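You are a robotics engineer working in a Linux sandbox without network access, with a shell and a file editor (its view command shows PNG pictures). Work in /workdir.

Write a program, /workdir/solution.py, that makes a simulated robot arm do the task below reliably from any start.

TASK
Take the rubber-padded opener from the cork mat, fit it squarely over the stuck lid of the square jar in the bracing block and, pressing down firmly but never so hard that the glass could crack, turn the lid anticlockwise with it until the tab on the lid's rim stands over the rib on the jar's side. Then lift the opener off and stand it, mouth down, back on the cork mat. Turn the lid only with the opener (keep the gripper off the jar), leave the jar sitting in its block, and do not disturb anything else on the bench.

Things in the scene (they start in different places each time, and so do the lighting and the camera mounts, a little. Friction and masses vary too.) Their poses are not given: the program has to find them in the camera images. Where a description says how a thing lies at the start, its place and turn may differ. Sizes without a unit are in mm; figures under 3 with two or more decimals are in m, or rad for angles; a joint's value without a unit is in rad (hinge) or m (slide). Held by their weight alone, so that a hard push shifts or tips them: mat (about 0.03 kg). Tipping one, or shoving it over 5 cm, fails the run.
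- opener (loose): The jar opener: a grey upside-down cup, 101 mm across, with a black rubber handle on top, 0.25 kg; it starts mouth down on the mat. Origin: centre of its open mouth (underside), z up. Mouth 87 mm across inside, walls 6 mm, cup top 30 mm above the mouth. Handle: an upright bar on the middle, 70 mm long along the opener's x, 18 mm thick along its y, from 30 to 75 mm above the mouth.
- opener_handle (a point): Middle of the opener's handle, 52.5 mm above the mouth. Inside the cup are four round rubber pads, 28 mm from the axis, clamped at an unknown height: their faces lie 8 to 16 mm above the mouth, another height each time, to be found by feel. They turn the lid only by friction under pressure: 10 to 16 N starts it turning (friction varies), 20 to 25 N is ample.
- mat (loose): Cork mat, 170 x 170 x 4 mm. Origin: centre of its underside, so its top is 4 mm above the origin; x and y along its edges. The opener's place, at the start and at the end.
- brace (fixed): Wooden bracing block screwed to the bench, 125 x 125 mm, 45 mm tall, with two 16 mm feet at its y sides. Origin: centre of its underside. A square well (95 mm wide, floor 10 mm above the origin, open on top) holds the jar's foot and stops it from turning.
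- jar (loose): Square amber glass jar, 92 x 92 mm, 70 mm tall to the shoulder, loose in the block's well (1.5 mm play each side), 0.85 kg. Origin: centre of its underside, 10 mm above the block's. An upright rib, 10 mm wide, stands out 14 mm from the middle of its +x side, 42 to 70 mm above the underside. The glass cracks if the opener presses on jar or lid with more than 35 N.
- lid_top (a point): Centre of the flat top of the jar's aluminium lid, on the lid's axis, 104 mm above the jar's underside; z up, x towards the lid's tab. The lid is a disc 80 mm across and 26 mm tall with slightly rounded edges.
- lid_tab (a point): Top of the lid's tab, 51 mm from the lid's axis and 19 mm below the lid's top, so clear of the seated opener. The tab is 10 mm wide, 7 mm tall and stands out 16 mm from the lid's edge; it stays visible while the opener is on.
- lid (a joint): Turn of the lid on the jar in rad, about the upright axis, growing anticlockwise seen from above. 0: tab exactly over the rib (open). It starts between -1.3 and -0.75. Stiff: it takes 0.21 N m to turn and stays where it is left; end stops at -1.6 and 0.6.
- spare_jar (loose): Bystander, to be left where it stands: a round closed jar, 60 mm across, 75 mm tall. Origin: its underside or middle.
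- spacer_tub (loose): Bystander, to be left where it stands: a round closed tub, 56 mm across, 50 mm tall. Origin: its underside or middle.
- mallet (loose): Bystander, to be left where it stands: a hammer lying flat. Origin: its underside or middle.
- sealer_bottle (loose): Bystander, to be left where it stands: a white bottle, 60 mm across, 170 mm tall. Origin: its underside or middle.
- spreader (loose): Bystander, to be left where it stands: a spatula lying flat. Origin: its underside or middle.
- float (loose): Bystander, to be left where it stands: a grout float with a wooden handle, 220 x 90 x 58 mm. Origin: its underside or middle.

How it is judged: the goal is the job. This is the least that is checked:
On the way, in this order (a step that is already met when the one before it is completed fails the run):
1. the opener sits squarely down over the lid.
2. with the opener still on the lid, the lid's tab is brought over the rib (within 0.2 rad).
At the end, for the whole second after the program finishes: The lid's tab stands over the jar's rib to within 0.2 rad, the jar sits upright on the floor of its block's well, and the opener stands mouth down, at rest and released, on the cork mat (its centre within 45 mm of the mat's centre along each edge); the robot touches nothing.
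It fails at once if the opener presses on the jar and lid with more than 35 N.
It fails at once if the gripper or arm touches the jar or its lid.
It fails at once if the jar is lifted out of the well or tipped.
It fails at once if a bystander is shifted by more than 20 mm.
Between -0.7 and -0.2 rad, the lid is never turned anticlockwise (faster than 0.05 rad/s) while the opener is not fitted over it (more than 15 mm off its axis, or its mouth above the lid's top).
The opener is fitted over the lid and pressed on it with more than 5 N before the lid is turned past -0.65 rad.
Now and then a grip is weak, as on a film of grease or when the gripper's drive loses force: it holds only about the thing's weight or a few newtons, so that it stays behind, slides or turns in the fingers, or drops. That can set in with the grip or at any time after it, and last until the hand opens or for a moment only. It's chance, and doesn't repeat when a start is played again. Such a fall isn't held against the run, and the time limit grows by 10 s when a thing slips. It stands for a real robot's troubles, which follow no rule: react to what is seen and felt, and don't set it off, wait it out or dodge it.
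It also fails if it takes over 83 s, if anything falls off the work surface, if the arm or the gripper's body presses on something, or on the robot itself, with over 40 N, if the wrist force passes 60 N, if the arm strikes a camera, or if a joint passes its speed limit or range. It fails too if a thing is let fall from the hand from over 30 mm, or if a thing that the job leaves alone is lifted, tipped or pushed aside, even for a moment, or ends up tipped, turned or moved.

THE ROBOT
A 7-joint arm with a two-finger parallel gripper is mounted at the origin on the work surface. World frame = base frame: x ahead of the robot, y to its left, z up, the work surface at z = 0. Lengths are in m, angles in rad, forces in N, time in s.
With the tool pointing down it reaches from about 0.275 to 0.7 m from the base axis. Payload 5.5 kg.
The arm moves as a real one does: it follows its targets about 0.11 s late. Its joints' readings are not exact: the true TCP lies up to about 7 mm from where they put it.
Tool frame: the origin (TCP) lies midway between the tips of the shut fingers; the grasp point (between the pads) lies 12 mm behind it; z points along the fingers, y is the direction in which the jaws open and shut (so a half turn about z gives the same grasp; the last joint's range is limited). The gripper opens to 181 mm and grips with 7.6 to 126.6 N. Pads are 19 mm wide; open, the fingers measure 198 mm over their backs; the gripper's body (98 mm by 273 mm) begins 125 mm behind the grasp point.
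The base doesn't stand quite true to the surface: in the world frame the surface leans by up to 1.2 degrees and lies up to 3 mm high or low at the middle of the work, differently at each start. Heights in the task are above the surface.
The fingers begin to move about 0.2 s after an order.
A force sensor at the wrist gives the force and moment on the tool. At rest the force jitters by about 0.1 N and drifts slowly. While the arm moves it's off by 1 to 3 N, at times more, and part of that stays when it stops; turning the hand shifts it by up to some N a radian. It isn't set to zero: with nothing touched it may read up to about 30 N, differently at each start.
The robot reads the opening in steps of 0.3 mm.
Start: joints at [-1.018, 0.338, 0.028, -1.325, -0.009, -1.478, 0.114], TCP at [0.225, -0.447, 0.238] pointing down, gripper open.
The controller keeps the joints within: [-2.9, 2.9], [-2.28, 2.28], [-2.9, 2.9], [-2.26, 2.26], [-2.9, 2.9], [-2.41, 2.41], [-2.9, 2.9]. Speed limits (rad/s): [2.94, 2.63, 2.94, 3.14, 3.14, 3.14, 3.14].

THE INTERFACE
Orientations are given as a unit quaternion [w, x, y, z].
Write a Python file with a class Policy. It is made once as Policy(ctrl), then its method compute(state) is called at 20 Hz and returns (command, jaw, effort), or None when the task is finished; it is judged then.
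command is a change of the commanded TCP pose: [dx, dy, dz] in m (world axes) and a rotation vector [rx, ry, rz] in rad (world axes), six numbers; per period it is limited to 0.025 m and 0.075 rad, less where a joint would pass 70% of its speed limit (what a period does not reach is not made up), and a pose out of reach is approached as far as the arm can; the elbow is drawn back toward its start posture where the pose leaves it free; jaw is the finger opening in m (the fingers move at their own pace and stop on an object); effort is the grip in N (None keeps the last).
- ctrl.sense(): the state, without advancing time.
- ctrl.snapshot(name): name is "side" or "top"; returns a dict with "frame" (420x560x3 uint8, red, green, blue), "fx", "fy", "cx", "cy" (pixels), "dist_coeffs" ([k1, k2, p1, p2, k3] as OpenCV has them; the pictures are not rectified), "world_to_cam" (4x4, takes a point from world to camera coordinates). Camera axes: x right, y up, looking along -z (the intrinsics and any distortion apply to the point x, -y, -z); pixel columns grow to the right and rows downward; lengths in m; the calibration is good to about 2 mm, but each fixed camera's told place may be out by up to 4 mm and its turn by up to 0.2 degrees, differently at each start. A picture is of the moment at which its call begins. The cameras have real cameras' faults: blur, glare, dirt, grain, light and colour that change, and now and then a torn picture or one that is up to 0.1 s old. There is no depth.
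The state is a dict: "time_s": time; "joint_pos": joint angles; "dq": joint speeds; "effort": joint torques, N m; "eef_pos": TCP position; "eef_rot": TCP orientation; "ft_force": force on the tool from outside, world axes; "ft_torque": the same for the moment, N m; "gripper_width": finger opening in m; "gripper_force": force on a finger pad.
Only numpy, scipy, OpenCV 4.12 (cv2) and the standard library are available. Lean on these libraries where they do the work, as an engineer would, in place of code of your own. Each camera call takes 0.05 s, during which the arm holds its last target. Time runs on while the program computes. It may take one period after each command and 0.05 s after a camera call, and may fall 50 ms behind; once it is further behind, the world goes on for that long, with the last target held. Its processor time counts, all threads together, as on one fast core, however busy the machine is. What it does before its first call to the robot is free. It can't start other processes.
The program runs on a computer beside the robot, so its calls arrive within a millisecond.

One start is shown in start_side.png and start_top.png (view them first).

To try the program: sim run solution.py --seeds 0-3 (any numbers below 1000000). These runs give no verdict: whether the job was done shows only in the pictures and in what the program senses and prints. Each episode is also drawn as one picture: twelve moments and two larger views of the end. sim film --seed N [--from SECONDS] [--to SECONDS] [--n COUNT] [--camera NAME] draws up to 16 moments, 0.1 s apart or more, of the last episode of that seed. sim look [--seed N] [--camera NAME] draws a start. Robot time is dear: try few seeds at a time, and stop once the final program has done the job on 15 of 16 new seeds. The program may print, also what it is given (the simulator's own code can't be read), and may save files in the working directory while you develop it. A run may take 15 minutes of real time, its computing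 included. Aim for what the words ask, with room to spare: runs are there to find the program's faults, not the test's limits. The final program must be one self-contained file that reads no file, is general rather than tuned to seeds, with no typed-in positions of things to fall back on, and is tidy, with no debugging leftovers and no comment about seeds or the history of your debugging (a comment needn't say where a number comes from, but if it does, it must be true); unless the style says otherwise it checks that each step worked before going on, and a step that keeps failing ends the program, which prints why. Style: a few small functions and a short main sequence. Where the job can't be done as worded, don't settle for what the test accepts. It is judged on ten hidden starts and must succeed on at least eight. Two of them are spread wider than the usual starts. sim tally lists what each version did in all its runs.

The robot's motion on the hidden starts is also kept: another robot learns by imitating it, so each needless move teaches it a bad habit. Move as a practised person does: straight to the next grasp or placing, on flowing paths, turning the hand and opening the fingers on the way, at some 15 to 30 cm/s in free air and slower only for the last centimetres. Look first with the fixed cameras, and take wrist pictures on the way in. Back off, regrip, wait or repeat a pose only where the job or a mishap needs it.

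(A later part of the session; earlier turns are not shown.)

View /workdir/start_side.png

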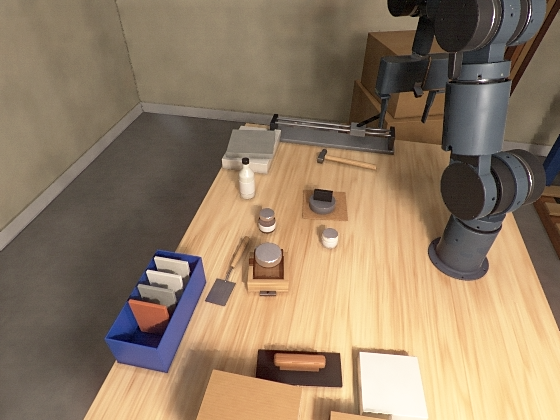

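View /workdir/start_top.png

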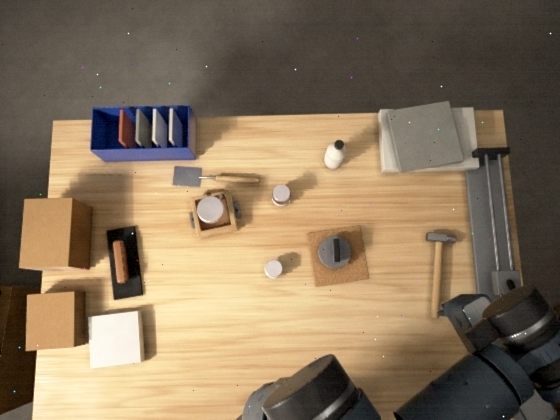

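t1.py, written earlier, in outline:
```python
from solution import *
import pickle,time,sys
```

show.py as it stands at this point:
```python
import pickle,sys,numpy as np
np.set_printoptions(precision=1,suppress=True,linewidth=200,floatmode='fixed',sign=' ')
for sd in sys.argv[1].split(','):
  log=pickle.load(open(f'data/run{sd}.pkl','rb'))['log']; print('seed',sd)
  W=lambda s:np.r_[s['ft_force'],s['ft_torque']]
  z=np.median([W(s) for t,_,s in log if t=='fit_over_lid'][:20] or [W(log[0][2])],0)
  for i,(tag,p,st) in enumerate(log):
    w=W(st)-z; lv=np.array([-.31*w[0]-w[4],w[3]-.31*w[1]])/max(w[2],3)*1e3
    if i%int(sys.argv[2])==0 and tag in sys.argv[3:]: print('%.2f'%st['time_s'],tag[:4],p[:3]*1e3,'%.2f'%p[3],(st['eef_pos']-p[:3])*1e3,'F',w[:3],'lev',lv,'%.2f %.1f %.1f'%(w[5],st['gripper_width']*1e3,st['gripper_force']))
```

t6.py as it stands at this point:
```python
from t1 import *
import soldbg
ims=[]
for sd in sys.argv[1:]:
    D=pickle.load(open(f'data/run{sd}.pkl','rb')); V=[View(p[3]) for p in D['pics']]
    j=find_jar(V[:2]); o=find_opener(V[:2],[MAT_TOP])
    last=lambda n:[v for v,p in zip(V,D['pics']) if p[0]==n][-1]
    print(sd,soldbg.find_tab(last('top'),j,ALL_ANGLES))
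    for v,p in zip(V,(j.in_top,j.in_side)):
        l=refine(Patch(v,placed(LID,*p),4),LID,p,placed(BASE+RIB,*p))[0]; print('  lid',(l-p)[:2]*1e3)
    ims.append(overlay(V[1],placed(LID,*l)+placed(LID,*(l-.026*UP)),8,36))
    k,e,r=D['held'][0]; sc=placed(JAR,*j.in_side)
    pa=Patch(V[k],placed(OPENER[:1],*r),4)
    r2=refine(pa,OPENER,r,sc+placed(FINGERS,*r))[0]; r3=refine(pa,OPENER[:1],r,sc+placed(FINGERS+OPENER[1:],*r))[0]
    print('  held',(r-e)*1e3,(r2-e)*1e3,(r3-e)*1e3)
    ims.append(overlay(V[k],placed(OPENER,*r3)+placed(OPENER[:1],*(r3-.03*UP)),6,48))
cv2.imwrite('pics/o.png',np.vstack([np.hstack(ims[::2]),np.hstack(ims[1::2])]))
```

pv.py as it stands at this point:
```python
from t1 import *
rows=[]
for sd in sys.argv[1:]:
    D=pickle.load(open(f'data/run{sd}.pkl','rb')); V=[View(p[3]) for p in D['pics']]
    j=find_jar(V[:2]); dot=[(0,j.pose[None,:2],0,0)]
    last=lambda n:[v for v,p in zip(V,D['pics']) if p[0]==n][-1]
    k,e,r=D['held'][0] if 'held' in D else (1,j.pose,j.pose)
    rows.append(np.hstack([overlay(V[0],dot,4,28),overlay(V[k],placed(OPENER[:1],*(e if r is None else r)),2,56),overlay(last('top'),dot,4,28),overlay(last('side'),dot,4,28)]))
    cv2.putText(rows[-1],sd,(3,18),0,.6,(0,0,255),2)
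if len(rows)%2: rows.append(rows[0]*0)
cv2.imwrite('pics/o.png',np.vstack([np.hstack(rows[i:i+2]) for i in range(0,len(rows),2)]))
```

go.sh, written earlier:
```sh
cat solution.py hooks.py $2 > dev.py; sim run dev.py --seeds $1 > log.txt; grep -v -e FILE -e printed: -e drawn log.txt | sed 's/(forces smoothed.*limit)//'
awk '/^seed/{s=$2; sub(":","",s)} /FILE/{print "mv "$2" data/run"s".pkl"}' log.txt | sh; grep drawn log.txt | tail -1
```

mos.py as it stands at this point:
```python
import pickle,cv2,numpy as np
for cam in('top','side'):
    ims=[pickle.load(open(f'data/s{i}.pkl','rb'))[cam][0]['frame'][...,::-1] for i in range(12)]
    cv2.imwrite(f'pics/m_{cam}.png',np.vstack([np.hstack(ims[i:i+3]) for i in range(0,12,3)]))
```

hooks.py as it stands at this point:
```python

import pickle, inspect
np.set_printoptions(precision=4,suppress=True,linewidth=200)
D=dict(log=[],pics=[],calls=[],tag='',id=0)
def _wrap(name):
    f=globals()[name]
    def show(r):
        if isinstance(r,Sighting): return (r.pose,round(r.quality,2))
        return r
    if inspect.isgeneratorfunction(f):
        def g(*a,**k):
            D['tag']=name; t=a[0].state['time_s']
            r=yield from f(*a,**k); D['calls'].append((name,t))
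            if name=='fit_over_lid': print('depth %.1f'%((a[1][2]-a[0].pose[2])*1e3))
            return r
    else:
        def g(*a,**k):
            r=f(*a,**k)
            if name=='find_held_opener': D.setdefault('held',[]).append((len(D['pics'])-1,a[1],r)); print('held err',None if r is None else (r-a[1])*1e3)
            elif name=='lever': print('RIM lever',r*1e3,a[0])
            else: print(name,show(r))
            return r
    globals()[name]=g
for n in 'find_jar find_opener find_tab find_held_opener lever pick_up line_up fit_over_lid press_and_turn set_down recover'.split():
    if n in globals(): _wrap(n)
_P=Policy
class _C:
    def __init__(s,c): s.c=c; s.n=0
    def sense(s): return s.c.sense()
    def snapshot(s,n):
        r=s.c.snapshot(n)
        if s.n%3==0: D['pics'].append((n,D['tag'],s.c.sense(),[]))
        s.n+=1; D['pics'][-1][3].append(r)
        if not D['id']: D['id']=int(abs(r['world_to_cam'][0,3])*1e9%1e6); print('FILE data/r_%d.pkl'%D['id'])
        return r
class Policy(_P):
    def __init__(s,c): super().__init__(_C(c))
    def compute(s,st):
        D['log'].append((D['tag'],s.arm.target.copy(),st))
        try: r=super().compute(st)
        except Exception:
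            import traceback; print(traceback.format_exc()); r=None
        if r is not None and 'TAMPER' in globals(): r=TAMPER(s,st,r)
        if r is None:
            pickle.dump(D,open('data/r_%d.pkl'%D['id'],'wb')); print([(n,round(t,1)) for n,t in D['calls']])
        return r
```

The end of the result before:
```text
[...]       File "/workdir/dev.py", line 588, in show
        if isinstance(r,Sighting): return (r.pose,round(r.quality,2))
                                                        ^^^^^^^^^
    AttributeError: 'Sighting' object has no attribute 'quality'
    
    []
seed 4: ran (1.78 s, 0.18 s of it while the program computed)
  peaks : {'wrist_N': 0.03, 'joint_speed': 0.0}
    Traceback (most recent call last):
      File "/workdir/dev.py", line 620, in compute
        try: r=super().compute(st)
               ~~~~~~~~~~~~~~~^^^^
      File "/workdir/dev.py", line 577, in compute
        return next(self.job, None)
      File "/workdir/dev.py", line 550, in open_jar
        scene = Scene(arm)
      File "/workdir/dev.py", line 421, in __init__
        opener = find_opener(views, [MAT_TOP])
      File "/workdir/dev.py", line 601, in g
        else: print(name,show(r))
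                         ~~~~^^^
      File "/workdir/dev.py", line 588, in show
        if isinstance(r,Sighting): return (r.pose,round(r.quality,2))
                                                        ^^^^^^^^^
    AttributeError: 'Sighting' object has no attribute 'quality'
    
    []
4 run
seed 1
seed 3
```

```bash
cd /workdir; sed -i 's/return (r.pose,round(r.quality,2))/return r.pose/' hooks.py
cat > t9.py <<'E'
from t1 import *
for i in range(40):
    d=pickle.load(open(f'data/s{i}.pkl','rb')); V=[View(d[c][:3]) for c in('top','side')]
    out=[]
    for ro,p in find_rings(V,.0505,.034,3):
        sh,ps=fit_model(V,OPENER,p,.004); f=[]
        for v,q in zip(V,ps):
            m=placed(OPENER,*q); pa=Patch(v,m,3); f.append(1-pa.misfit(m))
        out.append('(%.2f %5.2f) %.2f %.2f %.2f = %.3f'%(*p[0],ro,*f,ro*np.sqrt(f[0]*f[1])))
    print(i,' | '.join(out))
E
OMP_NUM_THREADS=1 python3 t9.py; sh go.sh 1; python3 show.py 1 2 press_and_turn
```

```text
0 (0.59  0.23) 0.30 0.49 0.51 = 0.149 | (0.53 -0.27) 0.26 0.07 0.06 = 0.017 | (0.58  0.20) 0.22 0.07 0.51 = 0.042
1 (0.54 -0.29) 0.38 0.61 0.62 = 0.236 | (0.54 -0.31) 0.31 0.25 0.62 = 0.121 | (0.61  0.25) 0.30 0.05 0.12 = 0.023
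2 (0.59  0.35) 0.42 0.43 0.49 = 0.195 | (0.61  0.35) 0.30 0.15 0.49 = 0.079 | (0.63 -0.22) 0.22 0.08 0.08 = 0.017
3 (0.57 -0.30) 0.39 0.60 0.51 = 0.213 | (0.55  0.28) 0.29 0.12 0.07 = 0.027 | (0.59 -0.30) 0.27 0.11 0.51 = 0.063
4 (0.52  0.12) 0.41 0.49 0.35 = 0.170 | (0.55  0.12) 0.28 0.21 0.35 = 0.075 | (0.56 -0.31) 0.28 0.07 0.10 = 0.023
5 (0.53 -0.25) 0.40 0.56 0.53 = 0.219 | (0.50  0.31) 0.29 0.18 0.08 = 0.035 | (0.49  0.28) 0.25 0.05 0.08 = 0.016
6 (0.53  0.31) 0.51 0.51 0.58 = 0.278 | (0.55  0.33) 0.31 0.06 0.58 = 0.056 | (0.44 -0.19) 0.29 0.03 0.08 = 0.013
7 (0.46 -0.23) 0.49 0.52 0.55 = 0.264 | (0.49 -0.23) 0.33 0.27 0.56 = 0.127 | (0.46 -0.20) 0.32 0.17 0.55 = 0.098
8 (0.63  0.28) 0.52 0.51 0.59 = 0.286 | (0.65 -0.13) 0.35 0.05 0.13 = 0.029 | (0.60  0.28) 0.30 0.07 0.59 = 0.062
9 (0.53 -0.25) 0.47 0.57 0.52 = 0.257 | (0.56 -0.25) 0.34 0.21 0.54 = 0.114 | (0.65  0.16) 0.27 0.06 0.08 = 0.018
10 (0.61  0.25) 0.51 0.46 0.43 = 0.224 | (0.62  0.28) 0.29 0.14 0.43 = 0.071 | (0.61  0.23) 0.27 0.13 0.07 = 0.025
11 (0.40  0.26) 0.51 0.48 0.50 = 0.253 | (0.43  0.25) 0.30 0.13 0.50 = 0.078 | (0.45 -0.35) 0.26 0.03 0.05 = 0.010
12 (0.44 -0.14) 0.46 0.59 0.62 = 0.276 | (0.45 -0.16) 0.31 0.08 0.62 = 0.070 | (0.44 -0.11) 0.29 0.03 0.22 = 0.026
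13 (0.46 -0.08) 0.35 0.34 0.56 = 0.152 | (0.51  0.35) 0.26 0.15 0.05 = 0.023 | (0.46 -0.10) 0.24 0.04 0.55 = 0.036
14 (0.66 -0.16) 0.44 0.43 0.50 = 0.203 | (0.48  0.15) 0.28 0.16 0.09 = 0.033 | (0.48  0.17) 0.21 0.11 0.08 = 0.020
15 (0.52  0.18) 0.62 0.57 0.57 = 0.353 | (0.51  0.15) 0.33 0.10 0.57 = 0.080 | (0.53  0.20) 0.33 0.15 0.57 = 0.095
16 (0.66 -0.11) 0.49 0.62 0.56 = 0.289 | (0.68 -0.14) 0.37 0.15 0.56 = 0.109 | (0.68 -0.11) 0.29 0.10 0.56 = 0.069
17 (0.55  0.23) 0.47 0.68 0.47 = 0.263 | (0.46 -0.31) 0.30 0.06 0.07 = 0.019 | (0.55  0.25) 0.26 0.21 0.05 = 0.027
18 (0.47 -0.15) 0.58 0.72 0.52 = 0.358 | (0.49 -0.16) 0.35 0.12 0.52 = 0.088 | (0.48  0.15) 0.28 0.04 0.07 = 0.016
19 (0.61 -0.21) 0.37 0.53 0.60 = 0.208 | (0.61  0.26) 0.28 0.07 0.03 = 0.013 | (0.64 -0.22) 0.25 0.12 0.60 = 0.067
20 (0.58 -0.27) 0.36 0.43 0.64 = 0.187 | (0.61 -0.27) 0.34 0.10 0.64 = 0.086 | (0.47  0.27) 0.29 0.13 0.07 = 0.028
21 (0.61  0.23) 0.44 0.24 0.30 = 0.119 | (0.64  0.23) 0.31 0.13 0.13 = 0.041 | (0.61  0.21) 0.27 0.09 0.30 = 0.046
22 (0.59 -0.35) 0.42 0.55 0.60 = 0.241 | (0.61 -0.33) 0.31 0.08 0.60 = 0.066 | (0.60  0.34) 0.26 0.04 0.05 = 0.011
23 (0.64  0.25) 0.45 0.48 0.60 = 0.243 | (0.67  0.26) 0.30 0.17 0.60 = 0.094 | (0.48 -0.11) 0.30 0.12 0.04 = 0.021
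24 (0.42 -0.14) 0.50 0.36 0.53 = 0.218 | (0.45 -0.14) 0.37 0.12 0.53 = 0.092 | (0.41 -0.17) 0.28 0.08 0.53 = 0.057
25 (0.50  0.07) 0.43 0.50 0.51 = 0.219 | (0.40 -0.25) 0.32 0.09 0.16 = 0.038 | (0.52  0.04) 0.25 0.13 0.51 = 0.066
26 (0.59  0.21) 0.49 0.43 0.51 = 0.229 | (0.62  0.21) 0.36 0.17 0.51 = 0.105 | (0.45 -0.37) 0.31 0.10 0.09 = 0.029
27 (0.54 -0.22) 0.47 0.64 0.58 = 0.288 | (0.54 -0.20) 0.27 0.16 0.57 = 0.081 | (0.56 -0.22) 0.24 0.17 0.58 = 0.075
28 (0.53  0.12) 0.48 0.74 0.58 = 0.316 | (0.53  0.09) 0.25 0.01 0.58 = 0.019 | (0.52  0.14) 0.23 0.17 0.58 = 0.074
29 (0.39  0.25) 0.42 0.43 0.34 = 0.160 | (0.54 -0.29) 0.28 0.07 0.07 = 0.020 | (0.40  0.28) 0.28 0.12 0.34 = 0.058
30 (0.61  0.24) 0.51 0.59 0.42 = 0.253 | (0.64  0.22) 0.41 0.14 0.42 = 0.101 | (0.46 -0.17) 0.35 0.03 0.13 = 0.021
31 (0.64 -0.32) 0.50 0.49 0.61 = 0.271 | (0.55  0.07) 0.30 0.09 0.04 = 0.017 | (0.66 -0.32) 0.28 0.16 0.36 = 0.067
32 (0.43 -0.12) 0.51 0.39 0.56 = 0.238 | (0.45 -0.14) 0.31 0.09 0.55 = 0.071 | (0.46 -0.11) 0.29 0.19 0.55 = 0.094
33 (0.65 -0.17) 0.43 0.43 0.50 = 0.200 | (0.61  0.28) 0.25 0.05 0.02 = 0.008 | (0.60  0.25) 0.24 0.03 0.09 = 0.013
34 (0.52  0.35) 0.43 0.62 0.45 = 0.230 | (0.50  0.34) 0.38 0.15 0.45 = 0.100 | (0.52 -0.08) 0.35 0.13 0.08 = 0.036
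35 (0.41 -0.32) 0.48 0.53 0.53 = 0.250 | (0.59  0.10) 0.28 0.10 0.08 = 0.025 | (0.44 -0.32) 0.28 0.09 0.55 = 0.062
36 (0.54  0.22) 0.47 0.44 0.56 = 0.232 | (0.56  0.22) 0.37 0.12 0.56 = 0.097 | (0.44 -0.30) 0.32 0.07 0.10 = 0.026
37 (0.63 -0.21) 0.58 0.46 0.56 = 0.297 | (0.66 -0.23) 0.33 0.10 0.59 = 0.079 | (0.63 -0.19) 0.33 0.19 0.58 = 0.109
38 (0.57  0.24) 0.52 0.47 0.46 = 0.242 | (0.52 -0.34) 0.31 0.03 0.13 = 0.019 | (0.60  0.23) 0.30 0.16 0.46 = 0.080
39 (0.59 -0.30) 0.46 0.54 0.58 = 0.254 | (0.61 -0.30) 0.31 0.10 0.58 = 0.077 | (0.60  0.28) 0.31 0.15 0.05 = 0.027
seed 1: stopped at 34.87 s: the force at the wrist passed 60 N (34.87 s, 1.18 s of it while the program computed)
  peaks : {'wrist_N': 60.43, 'joint_speed': 0.23}
    find_opener [ 0.5414 -0.2854  0.0083  0.4693]
    find_jar [0.6122 0.241  0.008  0.4319]
    find_tab -1.0699999999999996
    held err [ 2.7305 -0.6952  0.      0.    ]
    RIM lever [ 27.9826 -29.5403] [ 0.0145  2.0053 10.4501  0.333  -0.2971  0.0459]
    depth 15.8
    find_tab 0.2000000000000015
    The tab stands +0.20 rad from the rib.
    held err [ 1.1715  1.0151 -3.      0.    ]
    depth 14.8
1 run
seed 1 drawn, picture: /workdir/pics/film_53_1.png
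seed 1
mv: cannot stat 'data/r_127340.pkl': No such file or directory
```

```bash
cd /workdir; python3 - <<'E'
h=open('hooks.py').read()
h=h.replace("        if r is None:\n","        if np.linalg.norm(st['ft_force']-D['log'][0][2]['ft_force'])>48: print('DEV ABORT: force'); r=None\n        if r is None:\n")
open('hooks.py','w').write(h)
E
sh go.sh 1; python3 show.py 1 1 press_and_turn; python3 t6.py 1 | head -1; python3 pv.py 1
```

View /workdir/pics/film_53_1.png

```text
seed 1: ran (36.66 s, 1.21 s of it while the program computed)
  peaks : {'wrist_N': 59.65, 'joint_speed': 0.23}
    find_opener [ 0.5414 -0.2854  0.0083  0.4693]
    find_jar [0.6122 0.241  0.008  0.4319]
    find_tab -1.0699999999999996
    held err [1.7698 0.0739 0.     0.    ]
    RIM lever [59.1577  5.9546] [ 1.4709 -1.0529  0.0926 -0.331  -0.5298  0.0044]
    depth 16.1
    find_tab 0.4000000000000017
    The tab stands +0.40 rad from the rib.
    held err [ 1.2455  0.6515 -3.      0.    ]
    depth 14.7
    DEV ABORT: force
    [('pick_up', 0.3), ('line_up', 3.6), ('fit_over_lid', 6.9), ('press_and_turn', 12.0), ('set_down', 15.6), ('pick_up', 20.9), ('line_up', 22.4), ('fit_over_lid', 25.7), ('press_and_turn', 28.9)]
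1 run
seed 1 drawn, picture: /workdir/pics/film_54_1.png
seed 1
12.03 pres [ 614.0  241.2  150.5] 0.98 [ 0.3 -0.4  0.3] F [-0.8  0.3 12.9] lev [-16.3  10.9] -0.01 17.3 70.0
12.07 pres [ 614.0  241.2  150.7] 0.99 [ 0.3 -0.4  0.0] F [-0.7  0.4 12.4] lev [-14.3   4.9] -0.04 17.3 70.0
12.12 pres [ 614.0  241.2  150.9] 1.00 [ 0.3 -0.4 -0.2] F [-0.4  0.5 12.5] lev [-19.8   9.2] -0.12 17.3 70.0
12.18 pres [ 614.0  241.2  151.2] 1.02 [ 0.3 -0.4 -0.4] F [-0.6  0.7 12.6] lev [-6.4  4.5] -0.17 17.3 70.0
12.22 pres [ 614.0  241.2  151.4] 1.03 [ 0.3 -0.4 -0.7] F [-0.3  1.0 13.1] lev [-8.3  0.4] -0.22 17.3 70.0
12.28 pres [ 614.0  241.2  151.7] 1.05 [ 0.3 -0.3 -0.9] F [-0.4  1.2 12.6] lev [-12.2   2.0] -0.23 17.3 70.0
12.32 pres [ 614.0  241.2  151.9] 1.07 [ 0.2 -0.0 -1.2] F [ 0.9 -2.8 13.6] lev [-15.7  14.6] -0.21 17.3 70.0
12.38 pres [ 614.0  241.2  152.2] 1.09 [ 0.2  0.5 -1.5] F [-0.5 -5.5 15.0] lev [-2.6  9.2] -0.23 17.3 70.0
12.43 pres [ 614.0  241.1  152.5] 1.10 [ 0.4  0.8 -1.8] F [-1.2 -6.7 16.1] lev [-3.7  4.9] -0.22 17.3 70.0
12.47 pres [ 614.0  240.9  152.9] 1.12 [ 0.7  1.0 -2.2] F [-0.9 -6.6 16.9] lev [-3.7  2.3] -0.23 17.3 70.0
12.53 pres [ 614.0  240.8  153.2] 1.14 [ 0.6  1.1 -2.6] F [-1.1 -5.9 19.5] lev [-1.2  1.4] -0.22 17.3 70.0
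12.57 pres [ 614.0  240.6  153.7] 1.16 [ 0.6  1.2 -3.1] F [-1.2 -5.2 21.7] lev [-5.8 -1.6] -0.22 17.3 70.0
12.62 pres [ 614.0  240.5  154.2] 1.17 [ 0.6  1.3 -3.6] F [-1.3 -4.6 22.4] lev [-4.5 -0.5] -0.21 17.3 70.0
12.68 pres [ 614.0  240.4  154.6] 1.19 [ 0.5  1.4 -4.0] F [-0.9 -4.6 15.4] lev [-6.6 -2.6] -0.21 17.3 70.0
12.72 pres [ 614.0  240.3  154.7] 1.21 [ 0.4  1.5 -3.9] F [-0.2 -4.8 11.0] lev [  1.7  11.4] -0.20 17.3 70.0
12.78 pres [ 614.0  240.2  154.8] 1.23 [ 0.3  1.5 -4.0] F [ 0.5 -4.2 10.8] lev [-0.1  4.3] -0.20 17.3 70.0
12.82 pres [ 614.0  240.2  155.0] 1.24 [ 0.2  1.6 -4.1] F [ 0.8 -3.6  9.5] lev [-4.1 -2.8] -0.20 17.3 70.0
12.88 pres [ 614.0  240.1  155.1] 1.26 [ 0.2  1.6 -4.1] F [ 1.1 -3.2  8.0] lev [-16.8  -2.7] -0.20 17.3 70.0
12.93 pres [ 614.0  240.0  155.0] 1.28 [ 0.1  1.7 -4.1] F [ 1.1 -3.0  8.0] lev [-23.8   0.7] -0.18 17.3 70.0
12.97 pres [ 614.0  240.0  155.0] 1.30 [ 0.0  1.8 -4.1] F [ 1.0 -3.0  7.8] lev [-18.8  -0.0] -0.18 17.3 70.0
13.03 pres [ 614.0  240.0  154.9] 1.31 [-0.0  1.8 -4.0] F [ 0.4 -2.6  8.3] lev [ 7.5 -3.0] -0.19 17.3 70.0
13.07 pres [ 614.0  239.9  154.8] 1.33 [-0.1  1.8 -3.9] F [ 0.8 -1.9  8.8] lev [ -1.9 -17.6] -0.19 17.3 70.0
13.12 pres [ 614.0  239.9  154.7] 1.35 [-0.2  1.8 -3.8] F [ 1.4 -1.5  9.6] lev [-10.1 -15.4] -0.18 17.3 70.0
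13.18 pres [ 614.0  239.9  154.6] 1.37 [-0.3  1.8 -3.7] F [ 1.5 -1.2 10.3] lev [ -0.9 -11.9] -0.18 17.3 70.0
13.22 pres [ 614.0  239.9  154.4] 1.38 [-0.3  1.7 -3.5] F [ 2.3 -1.2 11.1] lev [-11.1   0.4] -0.17 17.3 70.0
13.28 pres [ 614.0  239.9  154.2] 1.40 [-0.4  1.7 -3.4] F [ 2.7 -0.5 12.1] lev [-7.7 -8.7] -0.17 17.3 70.0
13.32 pres [ 614.0  239.9  154.0] 1.42 [-0.6  1.7 -3.2] F [ 3.2 -0.0 13.3] lev [-7.9 -8.5] -0.16 17.3 70.0
13.38 pres [ 614.1  239.9  153.9] 1.44 [-0.7  1.6 -3.1] F [  3.3   0.4  15.0] lev [-3.0 -7.5] -0.17 17.3 70.0
13.43 pres [ 614.1  239.9  153.8] 1.45 [-0.8  1.6 -3.0] F [  3.4   0.1  15.9] lev [-3.3  4.8] -0.16 17.3 70.0
13.47 pres [ 614.1  239.9  153.7] 1.47 [-0.9  1.5 -2.9] F [  2.7   0.3  17.6] lev [ 5.5  3.7] -0.16 17.3 70.0
13.53 pres [ 614.2  239.9  153.6] 1.49 [-0.9  1.5 -2.9] F [  2.7   0.5  18.2] lev [-1.9  0.6] -0.16 17.3 70.0
13.57 pres [ 614.2  239.9  153.5] 1.51 [-1.0  1.5 -2.9] F [  2.0   0.3  19.8] lev [ 1.6  3.6] -0.15 17.3 70.0
13.62 pres [ 614.2  239.9  153.5] 1.53 [-1.0  1.5 -2.9] F [  1.9   0.4  20.7] lev [-5.0  1.6] -0.15 17.3 70.0
13.68 pres [ 614.2  239.9  153.5] 1.56 [-1.0  1.5 -2.9] F [  1.3   0.1  21.2] lev [-2.2  4.2] -0.15 17.3 70.0
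13.72 pres [ 614.2  239.9  153.5] 1.58 [-1.1  1.6 -2.9] F [  0.8   0.2  21.1] lev [-0.7  1.1] -0.14 17.3 70.0
13.78 pres [ 614.2  239.9  153.5] 1.60 [-1.1  1.5 -2.9] F [  0.7   0.1  21.6] lev [-4.7  2.3] -0.14 17.3 70.0
13.82 pres [ 614.2  239.9  153.5] 1.63 [-1.2  1.5 -2.9] F [  0.6   0.0  21.2] lev [-7.5  2.2] -0.15 17.3 70.0
13.88 pres [ 614.2  239.9  153.5] 1.65 [-1.2  1.5 -2.9] F [ 0.1 -0.2 22.3] lev [-5.1  3.8] -0.15 17.3 70.0
13.93 pres [ 614.2  239.9  153.5] 1.68 [-1.2  1.5 -2.9] F [-0.7  0.1 22.3] lev [ 0.5 -0.8] -0.14 17.3 70.0
13.97 pres [ 614.2  239.9  153.5] 1.70 [-1.3  1.5 -2.9] F [-0.8 -0.3 22.8] lev [-3.4  1.3] -0.14 17.3 70.0
14.03 pres [ 614.2  239.9  153.6] 1.73 [-1.3  1.5 -3.0] F [-1.5 -0.9 22.4] lev [-1.4  6.9] -0.13 17.3 70.0
14.07 pres [ 614.2  239.9  153.6] 1.75 [-1.3  1.5 -3.0] F [-1.8 -0.7 22.8] lev [-3.2  1.2] -0.14 17.3 70.0
14.12 pres [ 614.2  239.9  153.6] 1.78 [-1.4  1.5 -3.0] F [-2.2 -0.9 23.1] lev [-3.8  1.2] -0.13 17.3 70.0
14.18 pres [ 614.2  239.9  153.6] 1.80 [-1.4  1.5 -3.0] F [-2.4 -1.0 23.9] lev [-6.9  1.3] -0.13 17.3 70.0
14.22 pres [ 614.1  239.9  153.7] 1.83 [-1.4  1.5 -3.1] F [-3.2 -1.3 23.7] lev [ 0.5  3.5] -0.13 17.3 70.0
14.28 pres [ 614.1  239.9  153.7] 1.85 [-1.4  1.5 -3.1] F [-3.4 -1.4 23.1] lev [ 0.7  3.9] -0.12 17.3 70.1
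14.32 pres [ 614.0  239.9  153.8] 1.88 [-1.4  1.4 -3.1] F [-3.5 -1.3 22.6] lev [ 2.6  1.0] -0.12 17.3 70.1
14.38 pres [ 613.9  239.9  153.8] 1.90 [-1.4  1.4 -3.1] F [-3.3 -1.4 22.5] lev [ 3.5  3.7] -0.11 17.3 70.0
14.43 pres [ 613.9  239.9  153.8] 1.93 [-1.4  1.4 -3.1] F [-2.3 -1.4 21.7] lev [-3.4  4.6] -0.11 17.3 70.0
14.47 pres [ 613.8  239.9  153.7] 1.95 [-1.5  1.3 -3.1] F [-2.4 -0.6 21.1] lev [ 4.7 -4.3] -0.10 17.3 70.0
14.53 pres [ 613.8  239.9  153.7] 1.98 [-1.6  1.3 -3.1] F [-2.0 -0.8 21.1] lev [ 4.6 -0.3] -0.10 17.3 70.0
14.57 pres [ 613.8  239.9  153.7] 2.00 [-1.6  1.2 -3.1] F [-1.7 -0.5 21.3] lev [ 3.4 -2.7] -0.10 17.3 70.0
14.62 pres [ 613.8  239.9  153.7] 2.03 [-1.7  1.2 -3.0] F [-1.2 -0.7 21.6] lev [-1.8  0.7] -0.09 17.3 70.0
14.68 pres [ 613.8  239.9  153.7] 2.05 [-1.7  1.2 -3.1] F [-1.1 -1.0 21.6] lev [-4.7  4.0] -0.08 17.3 70.0
14.72 pres [ 613.8  239.9  153.7] 2.08 [-1.8  1.1 -3.0] F [-1.9 -1.3 22.0] lev [ 2.2  5.9] -0.08 17.3 70.0
14.78 pres [ 613.8  239.9  153.7] 2.10 [-1.8  1.1 -3.1] F [-1.8 -1.5 22.0] lev [-5.1  5.7] -0.07 17.3 70.0
14.82 pres [ 613.7  239.9  153.7] 2.13 [-1.8  1.1 -3.1] F [-2.4 -2.0 22.8] lev [-2.5  8.8] -0.08 17.3 70.0
14.88 pres [ 613.7  239.9  153.7] 2.15 [-1.8  1.1 -3.1] F [-2.6 -1.9 23.3] lev [-1.7  6.8] -0.06 17.3 70.0
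14.93 pres [ 613.7  239.9  153.8] 2.18 [-1.8  1.1 -3.2] F [-3.0 -2.2 22.7] lev [ 3.0  8.5] -0.06 17.3 70.0
14.97 pres [ 613.6  239.9  153.8] 2.20 [-1.8  1.0 -3.1] F [-2.8 -2.3 22.6] lev [-0.5  8.2] -0.06 17.3 70.0
15.03 pres [ 613.6  239.8  153.8] 2.23 [-1.8  1.0 -3.2] F [-2.6 -2.7 22.2] lev [-0.6 15.2] -0.06 17.3 70.0
15.07 pres [ 613.5  239.8  153.8] 2.25 [-1.9  1.0 -3.1] F [-2.1 -2.0 22.2] lev [-2.5  6.9] -0.05 17.3 70.0
15.12 pres [ 613.5  239.8  153.8] 2.28 [-1.9  0.9 -3.1] F [-2.2 -2.2 21.8] lev [  3.8  10.7] -0.04 17.3 70.0
15.18 pres [ 613.5  239.8  153.8] 2.30 [-2.0  0.9 -3.1] F [-1.8 -2.0 21.0] lev [ 2.0  9.2] -0.04 17.3 70.0
15.22 pres [ 613.5  239.8  153.8] 2.33 [-2.0  0.9 -3.1] F [-1.6 -1.8 20.9] lev [ 2.6  6.9] -0.03 17.3 70.0
15.28 pres [ 613.4  239.7  153.7] 2.35 [-2.1  0.8 -3.1] F [-1.8 -1.3 21.3] lev [ 6.3  0.1] -0.03 17.3 70.0
15.32 pres [ 613.4  239.7  153.7] 2.38 [-2.1  0.8 -3.1] F [-1.4 -2.0 21.5] lev [ 0.0  9.1] -0.02 17.3 70.0
15.38 pres [ 613.4  239.7  153.7] 2.40 [-2.1  0.7 -3.1] F [-1.1 -2.5 22.0] lev [-5.4 15.5] -0.03 17.3 70.0
15.43 pres [ 613.4  239.7  153.8] 2.42 [-2.2  0.7 -3.1] F [-1.6 -2.7 22.6] lev [-0.7 13.5] -0.01 17.3 70.0
15.47 pres [ 613.4  239.7  153.8] 2.44 [-2.2  0.7 -3.1] F [-1.8 -2.8 22.4] lev [  1.6  11.9] -0.01 17.3 70.0
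15.53 pres [ 613.4  239.6  153.8] 2.46 [-2.2  0.7 -3.1] F [-2.3 -2.4 21.9] lev [ 6.1  3.7] -0.02 17.3 70.0
15.57 pres [ 613.4  239.6  153.8] 2.47 [-2.2  0.7 -3.1] F [-2.3 -2.5 21.7] lev [ 6.8  7.5] -0.01 17.3 70.0
28.91 pres [ 611.4  238.6  153.1] 1.02 [ 0.2 -0.3  0.2] F [-0.6  0.7 10.8] lev [-12.5  -1.0] 0.00 17.3 69.9
28.96 pres [ 611.4  238.6  153.3] 1.01 [ 0.2 -0.3 -0.0] F [  0.1   0.6  10.7] lev [-17.2  -7.3] 0.00 17.3 69.9
29.01 pres [ 611.4  238.6  153.5] 1.00 [ 0.1 -0.3 -0.2] F [  1.0   0.6  10.2] lev [-18.8 -14.1] 0.04 17.3 69.9
29.06 pres [ 611.4  238.6  153.7] 0.99 [-0.0 -0.3 -0.3] F [ 2.2  0.4  8.8] lev [-20.1  -9.5] 0.14 17.3 69.9
29.11 pres [ 611.4  238.6  153.8] 0.97 [-0.2 -0.5 -0.5] F [  3.5   0.8  12.0] lev [-13.4  -8.2] 0.20 17.3 69.9
29.16 pres [ 611.5  238.6  154.1] 0.95 [-0.5 -0.7 -1.0] F [  5.5   2.7  19.1] lev [-4.8 -7.3] 0.23 17.3 70.0
29.21 pres [ 611.6  238.7  154.6] 0.93 [-0.9 -1.0 -1.6] F [  6.9   4.0  23.6] lev [ 1.5 -4.2] 0.24 17.3 70.0
29.26 pres [ 611.7  238.7  155.2] 0.92 [-0.9 -0.9 -2.1] F [  5.0   2.0  14.5] lev [ 0.0 -9.8] 0.22 17.3 69.9
29.31 pres [ 611.8  238.7  155.3] 0.90 [-0.6 -0.8 -2.0] F [ 1.5 -1.0 10.6] lev [-10.1  -4.2] 0.18 17.3 69.9
29.36 pres [ 611.8  238.7  155.4] 0.88 [-0.7 -0.9 -2.1] F [ 2.1 -1.0 11.0] lev [-14.7  -3.1] 0.20 17.3 69.9
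29.41 pres [ 611.8  238.7  155.6] 0.86 [-0.7 -1.0 -2.3] F [ 1.9 -0.3 11.6] lev [-12.6 -17.4] 0.20 17.3 69.9
29.46 pres [ 611.8  238.7  155.8] 0.85 [-0.7 -1.0 -2.5] F [ 2.0 -0.9 10.7] lev [-17.0  -8.6] 0.18 17.3 69.9
29.51 pres [ 611.8  238.7  156.0] 0.83 [-0.8 -1.1 -2.6] F [ 2.0 -1.0  8.0] lev [-16.3 -15.4] 0.14 17.3 69.9
29.56 pres [ 611.8  238.7  156.0] 0.81 [-0.9 -1.2 -2.6] F [ 2.6 -1.3  6.3] lev [-53.0 -14.7] 0.10 17.3 69.9
29.61 pres [ 611.9  238.7  156.1] 0.79 [-1.0 -1.2 -2.7] F [ 2.2 -1.6  5.4] lev [-47.1  -4.2] 0.09 17.3 69.9
29.66 pres [ 611.9  238.7  156.2] 0.78 [-1.1 -1.3 -2.7] F [ 2.0 -1.5  4.8] lev [-54.9 -15.6] 0.08 17.3 69.9
29.71 pres [ 611.9  238.7  156.2] 0.76 [-1.1 -1.3 -2.7] F [ 1.9 -1.6  5.0] lev [-54.2 -12.2] 0.07 17.3 69.9
29.76 pres [ 611.9  238.7  156.2] 0.74 [-1.2 -1.3 -2.7] F [ 1.0 -1.7  4.5] lev [-13.2  -6.0] 0.07 17.3 69.9
29.81 pres [ 611.9  238.7  156.1] 0.72 [-1.2 -1.3 -2.7] F [ 0.9 -1.7  4.5] lev [-14.5 -12.9] 0.08 17.3 69.9
29.86 pres [ 611.9  238.7  156.0] 0.71 [-1.2 -1.3 -2.6] F [ 1.5 -1.6  5.4] lev [-47.6 -18.9] 0.07 17.3 69.9
29.91 pres [ 611.9  238.7  155.9] 0.69 [-1.2 -1.3 -2.5] F [ 1.3 -1.9  5.7] lev [-35.8   1.4] 0.09 17.3 69.9
29.96 pres [ 611.9  238.7  155.8] 0.67 [-1.2 -1.4 -2.4] F [ 1.6 -1.5  6.4] lev [-43.7 -17.5] 0.11 17.3 69.9
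30.01 pres [ 611.9  238.7  155.6] 0.65 [-1.2 -1.4 -2.3] F [ 1.7 -1.4  7.8] lev [-34.6 -16.2] 0.12 17.3 69.9
30.06 pres [ 611.9  238.7  155.5] 0.64 [-1.3 -1.5 -2.1] F [ 1.6 -1.6  9.2] lev [-20.3  -7.1] 0.15 17.3 69.9
30.11 pres [ 611.9  238.7  155.3] 0.62 [-1.3 -1.6 -2.0] F [ 1.4 -1.6 10.3] lev [-8.8 -3.7] 0.17 17.3 69.9
30.16 pres [ 611.9  238.7  155.1] 0.60 [-1.3 -1.6 -1.9] F [ 1.5 -1.3 11.4] lev [-5.9 -4.0] 0.19 17.3 69.9
30.21 pres [ 611.9  238.7  154.9] 0.58 [-1.4 -1.7 -1.7] F [ 2.1 -0.5 12.6] lev [-13.6 -11.3] 0.20 17.3 69.9
30.26 pres [ 611.9  238.7  154.7] 0.57 [-1.5 -1.7 -1.6] F [ 2.3 -0.3 14.5] lev [-8.2 -4.7] 0.20 17.3 70.0
30.31 pres [ 611.9  238.7  154.6] 0.55 [-1.5 -1.7 -1.5] F [ 2.8 -0.0 15.8] lev [-11.0  -2.7] 0.19 17.3 70.0
30.36 pres [ 611.9  238.7  154.5] 0.53 [-1.6 -1.7 -1.4] F [  3.3   0.4  16.8] lev [-17.0  -6.0] 0.20 17.3 70.0
30.41 pres [ 612.0  238.7  154.4] 0.51 [-1.7 -1.6 -1.3] F [  3.3   0.7  17.6] lev [-18.5  -8.8] 0.20 17.3 70.0
30.46 pres [ 612.0  238.7  154.4] 0.49 [-1.7 -1.6 -1.3] F [  2.8   0.4  18.2] lev [-16.2  -1.4] 0.20 17.3 70.0
30.51 pres [ 612.1  238.7  154.3] 0.47 [-1.7 -1.5 -1.2] F [  2.3   0.4  19.5] lev [-13.9  -0.5] 0.20 17.3 70.0
30.56 pres [ 612.1  238.7  154.3] 0.45 [-1.7 -1.5 -1.2] F [  1.7   0.6  20.7] lev [-12.7  -2.6] 0.20 17.3 70.0
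30.61 pres [ 612.1  238.7  154.3] 0.42 [-1.6 -1.4 -1.3] F [  1.2   0.7  21.8] lev [-11.5  -4.0] 0.20 17.3 70.0
30.66 pres [ 612.1  238.7  154.3] 0.40 [-1.6 -1.4 -1.3] F [  0.6   0.6  21.7] lev [-9.0 -2.3] 0.20 17.3 70.0
30.71 pres [ 612.1  238.7  154.3] 0.38 [-1.6 -1.3 -1.3] F [-0.1  0.5 21.9] lev [-4.5 -1.1] 0.20 17.3 70.0
30.76 pres [ 612.1  238.7  154.3] 0.35 [-1.5 -1.3 -1.3] F [-0.4  0.5 21.4] lev [-5.3 -0.9] 0.20 17.3 70.0
30.81 pres [ 612.1  238.7  154.3] 0.33 [-1.5 -1.2 -1.3] F [-0.6 -0.2 22.4] lev [-7.1  7.8] 0.20 17.3 70.0
30.86 pres [ 612.1  238.7  154.3] 0.30 [-1.5 -1.2 -1.3] F [-0.9  0.4 22.3] lev [-8.5  1.9] 0.19 17.3 70.0
30.91 pres [ 612.1  238.7  154.3] 0.28 [-1.4 -1.1 -1.3] F [-0.7  0.5 22.3] lev [-15.8   1.0] 0.20 17.3 70.0
30.96 pres [ 612.1  238.7  154.3] 0.25 [-1.4 -1.0 -1.3] F [-1.1  0.5 22.1] lev [-16.1   1.3] 0.20 17.3 70.0
31.01 pres [ 612.1  238.7  154.3] 0.23 [-1.4 -1.0 -1.3] F [-1.8  0.4 22.3] lev [-11.9   3.5] 0.20 17.3 70.0
31.06 pres [ 612.0  238.7  154.3] 0.21 [-1.3 -0.9 -1.4] F [-2.3  0.9 22.9] lev [-9.6 -1.1] 0.20 17.3 70.0
31.11 pres [ 612.0  238.7  154.4] 0.20 [-1.3 -0.9 -1.4] F [-2.1  1.0 22.9] lev [-13.9  -1.3] 0.20 17.3 70.0
31.16 pres [ 612.0  238.7  154.4] 0.18 [-1.2 -0.9 -1.4] F [-2.5  0.9 22.8] lev [-9.3  0.8] 0.20 17.3 70.0
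ev 12.2 1.0 share 0.63 dyaw 0.002 1 0.4000000000000017
```

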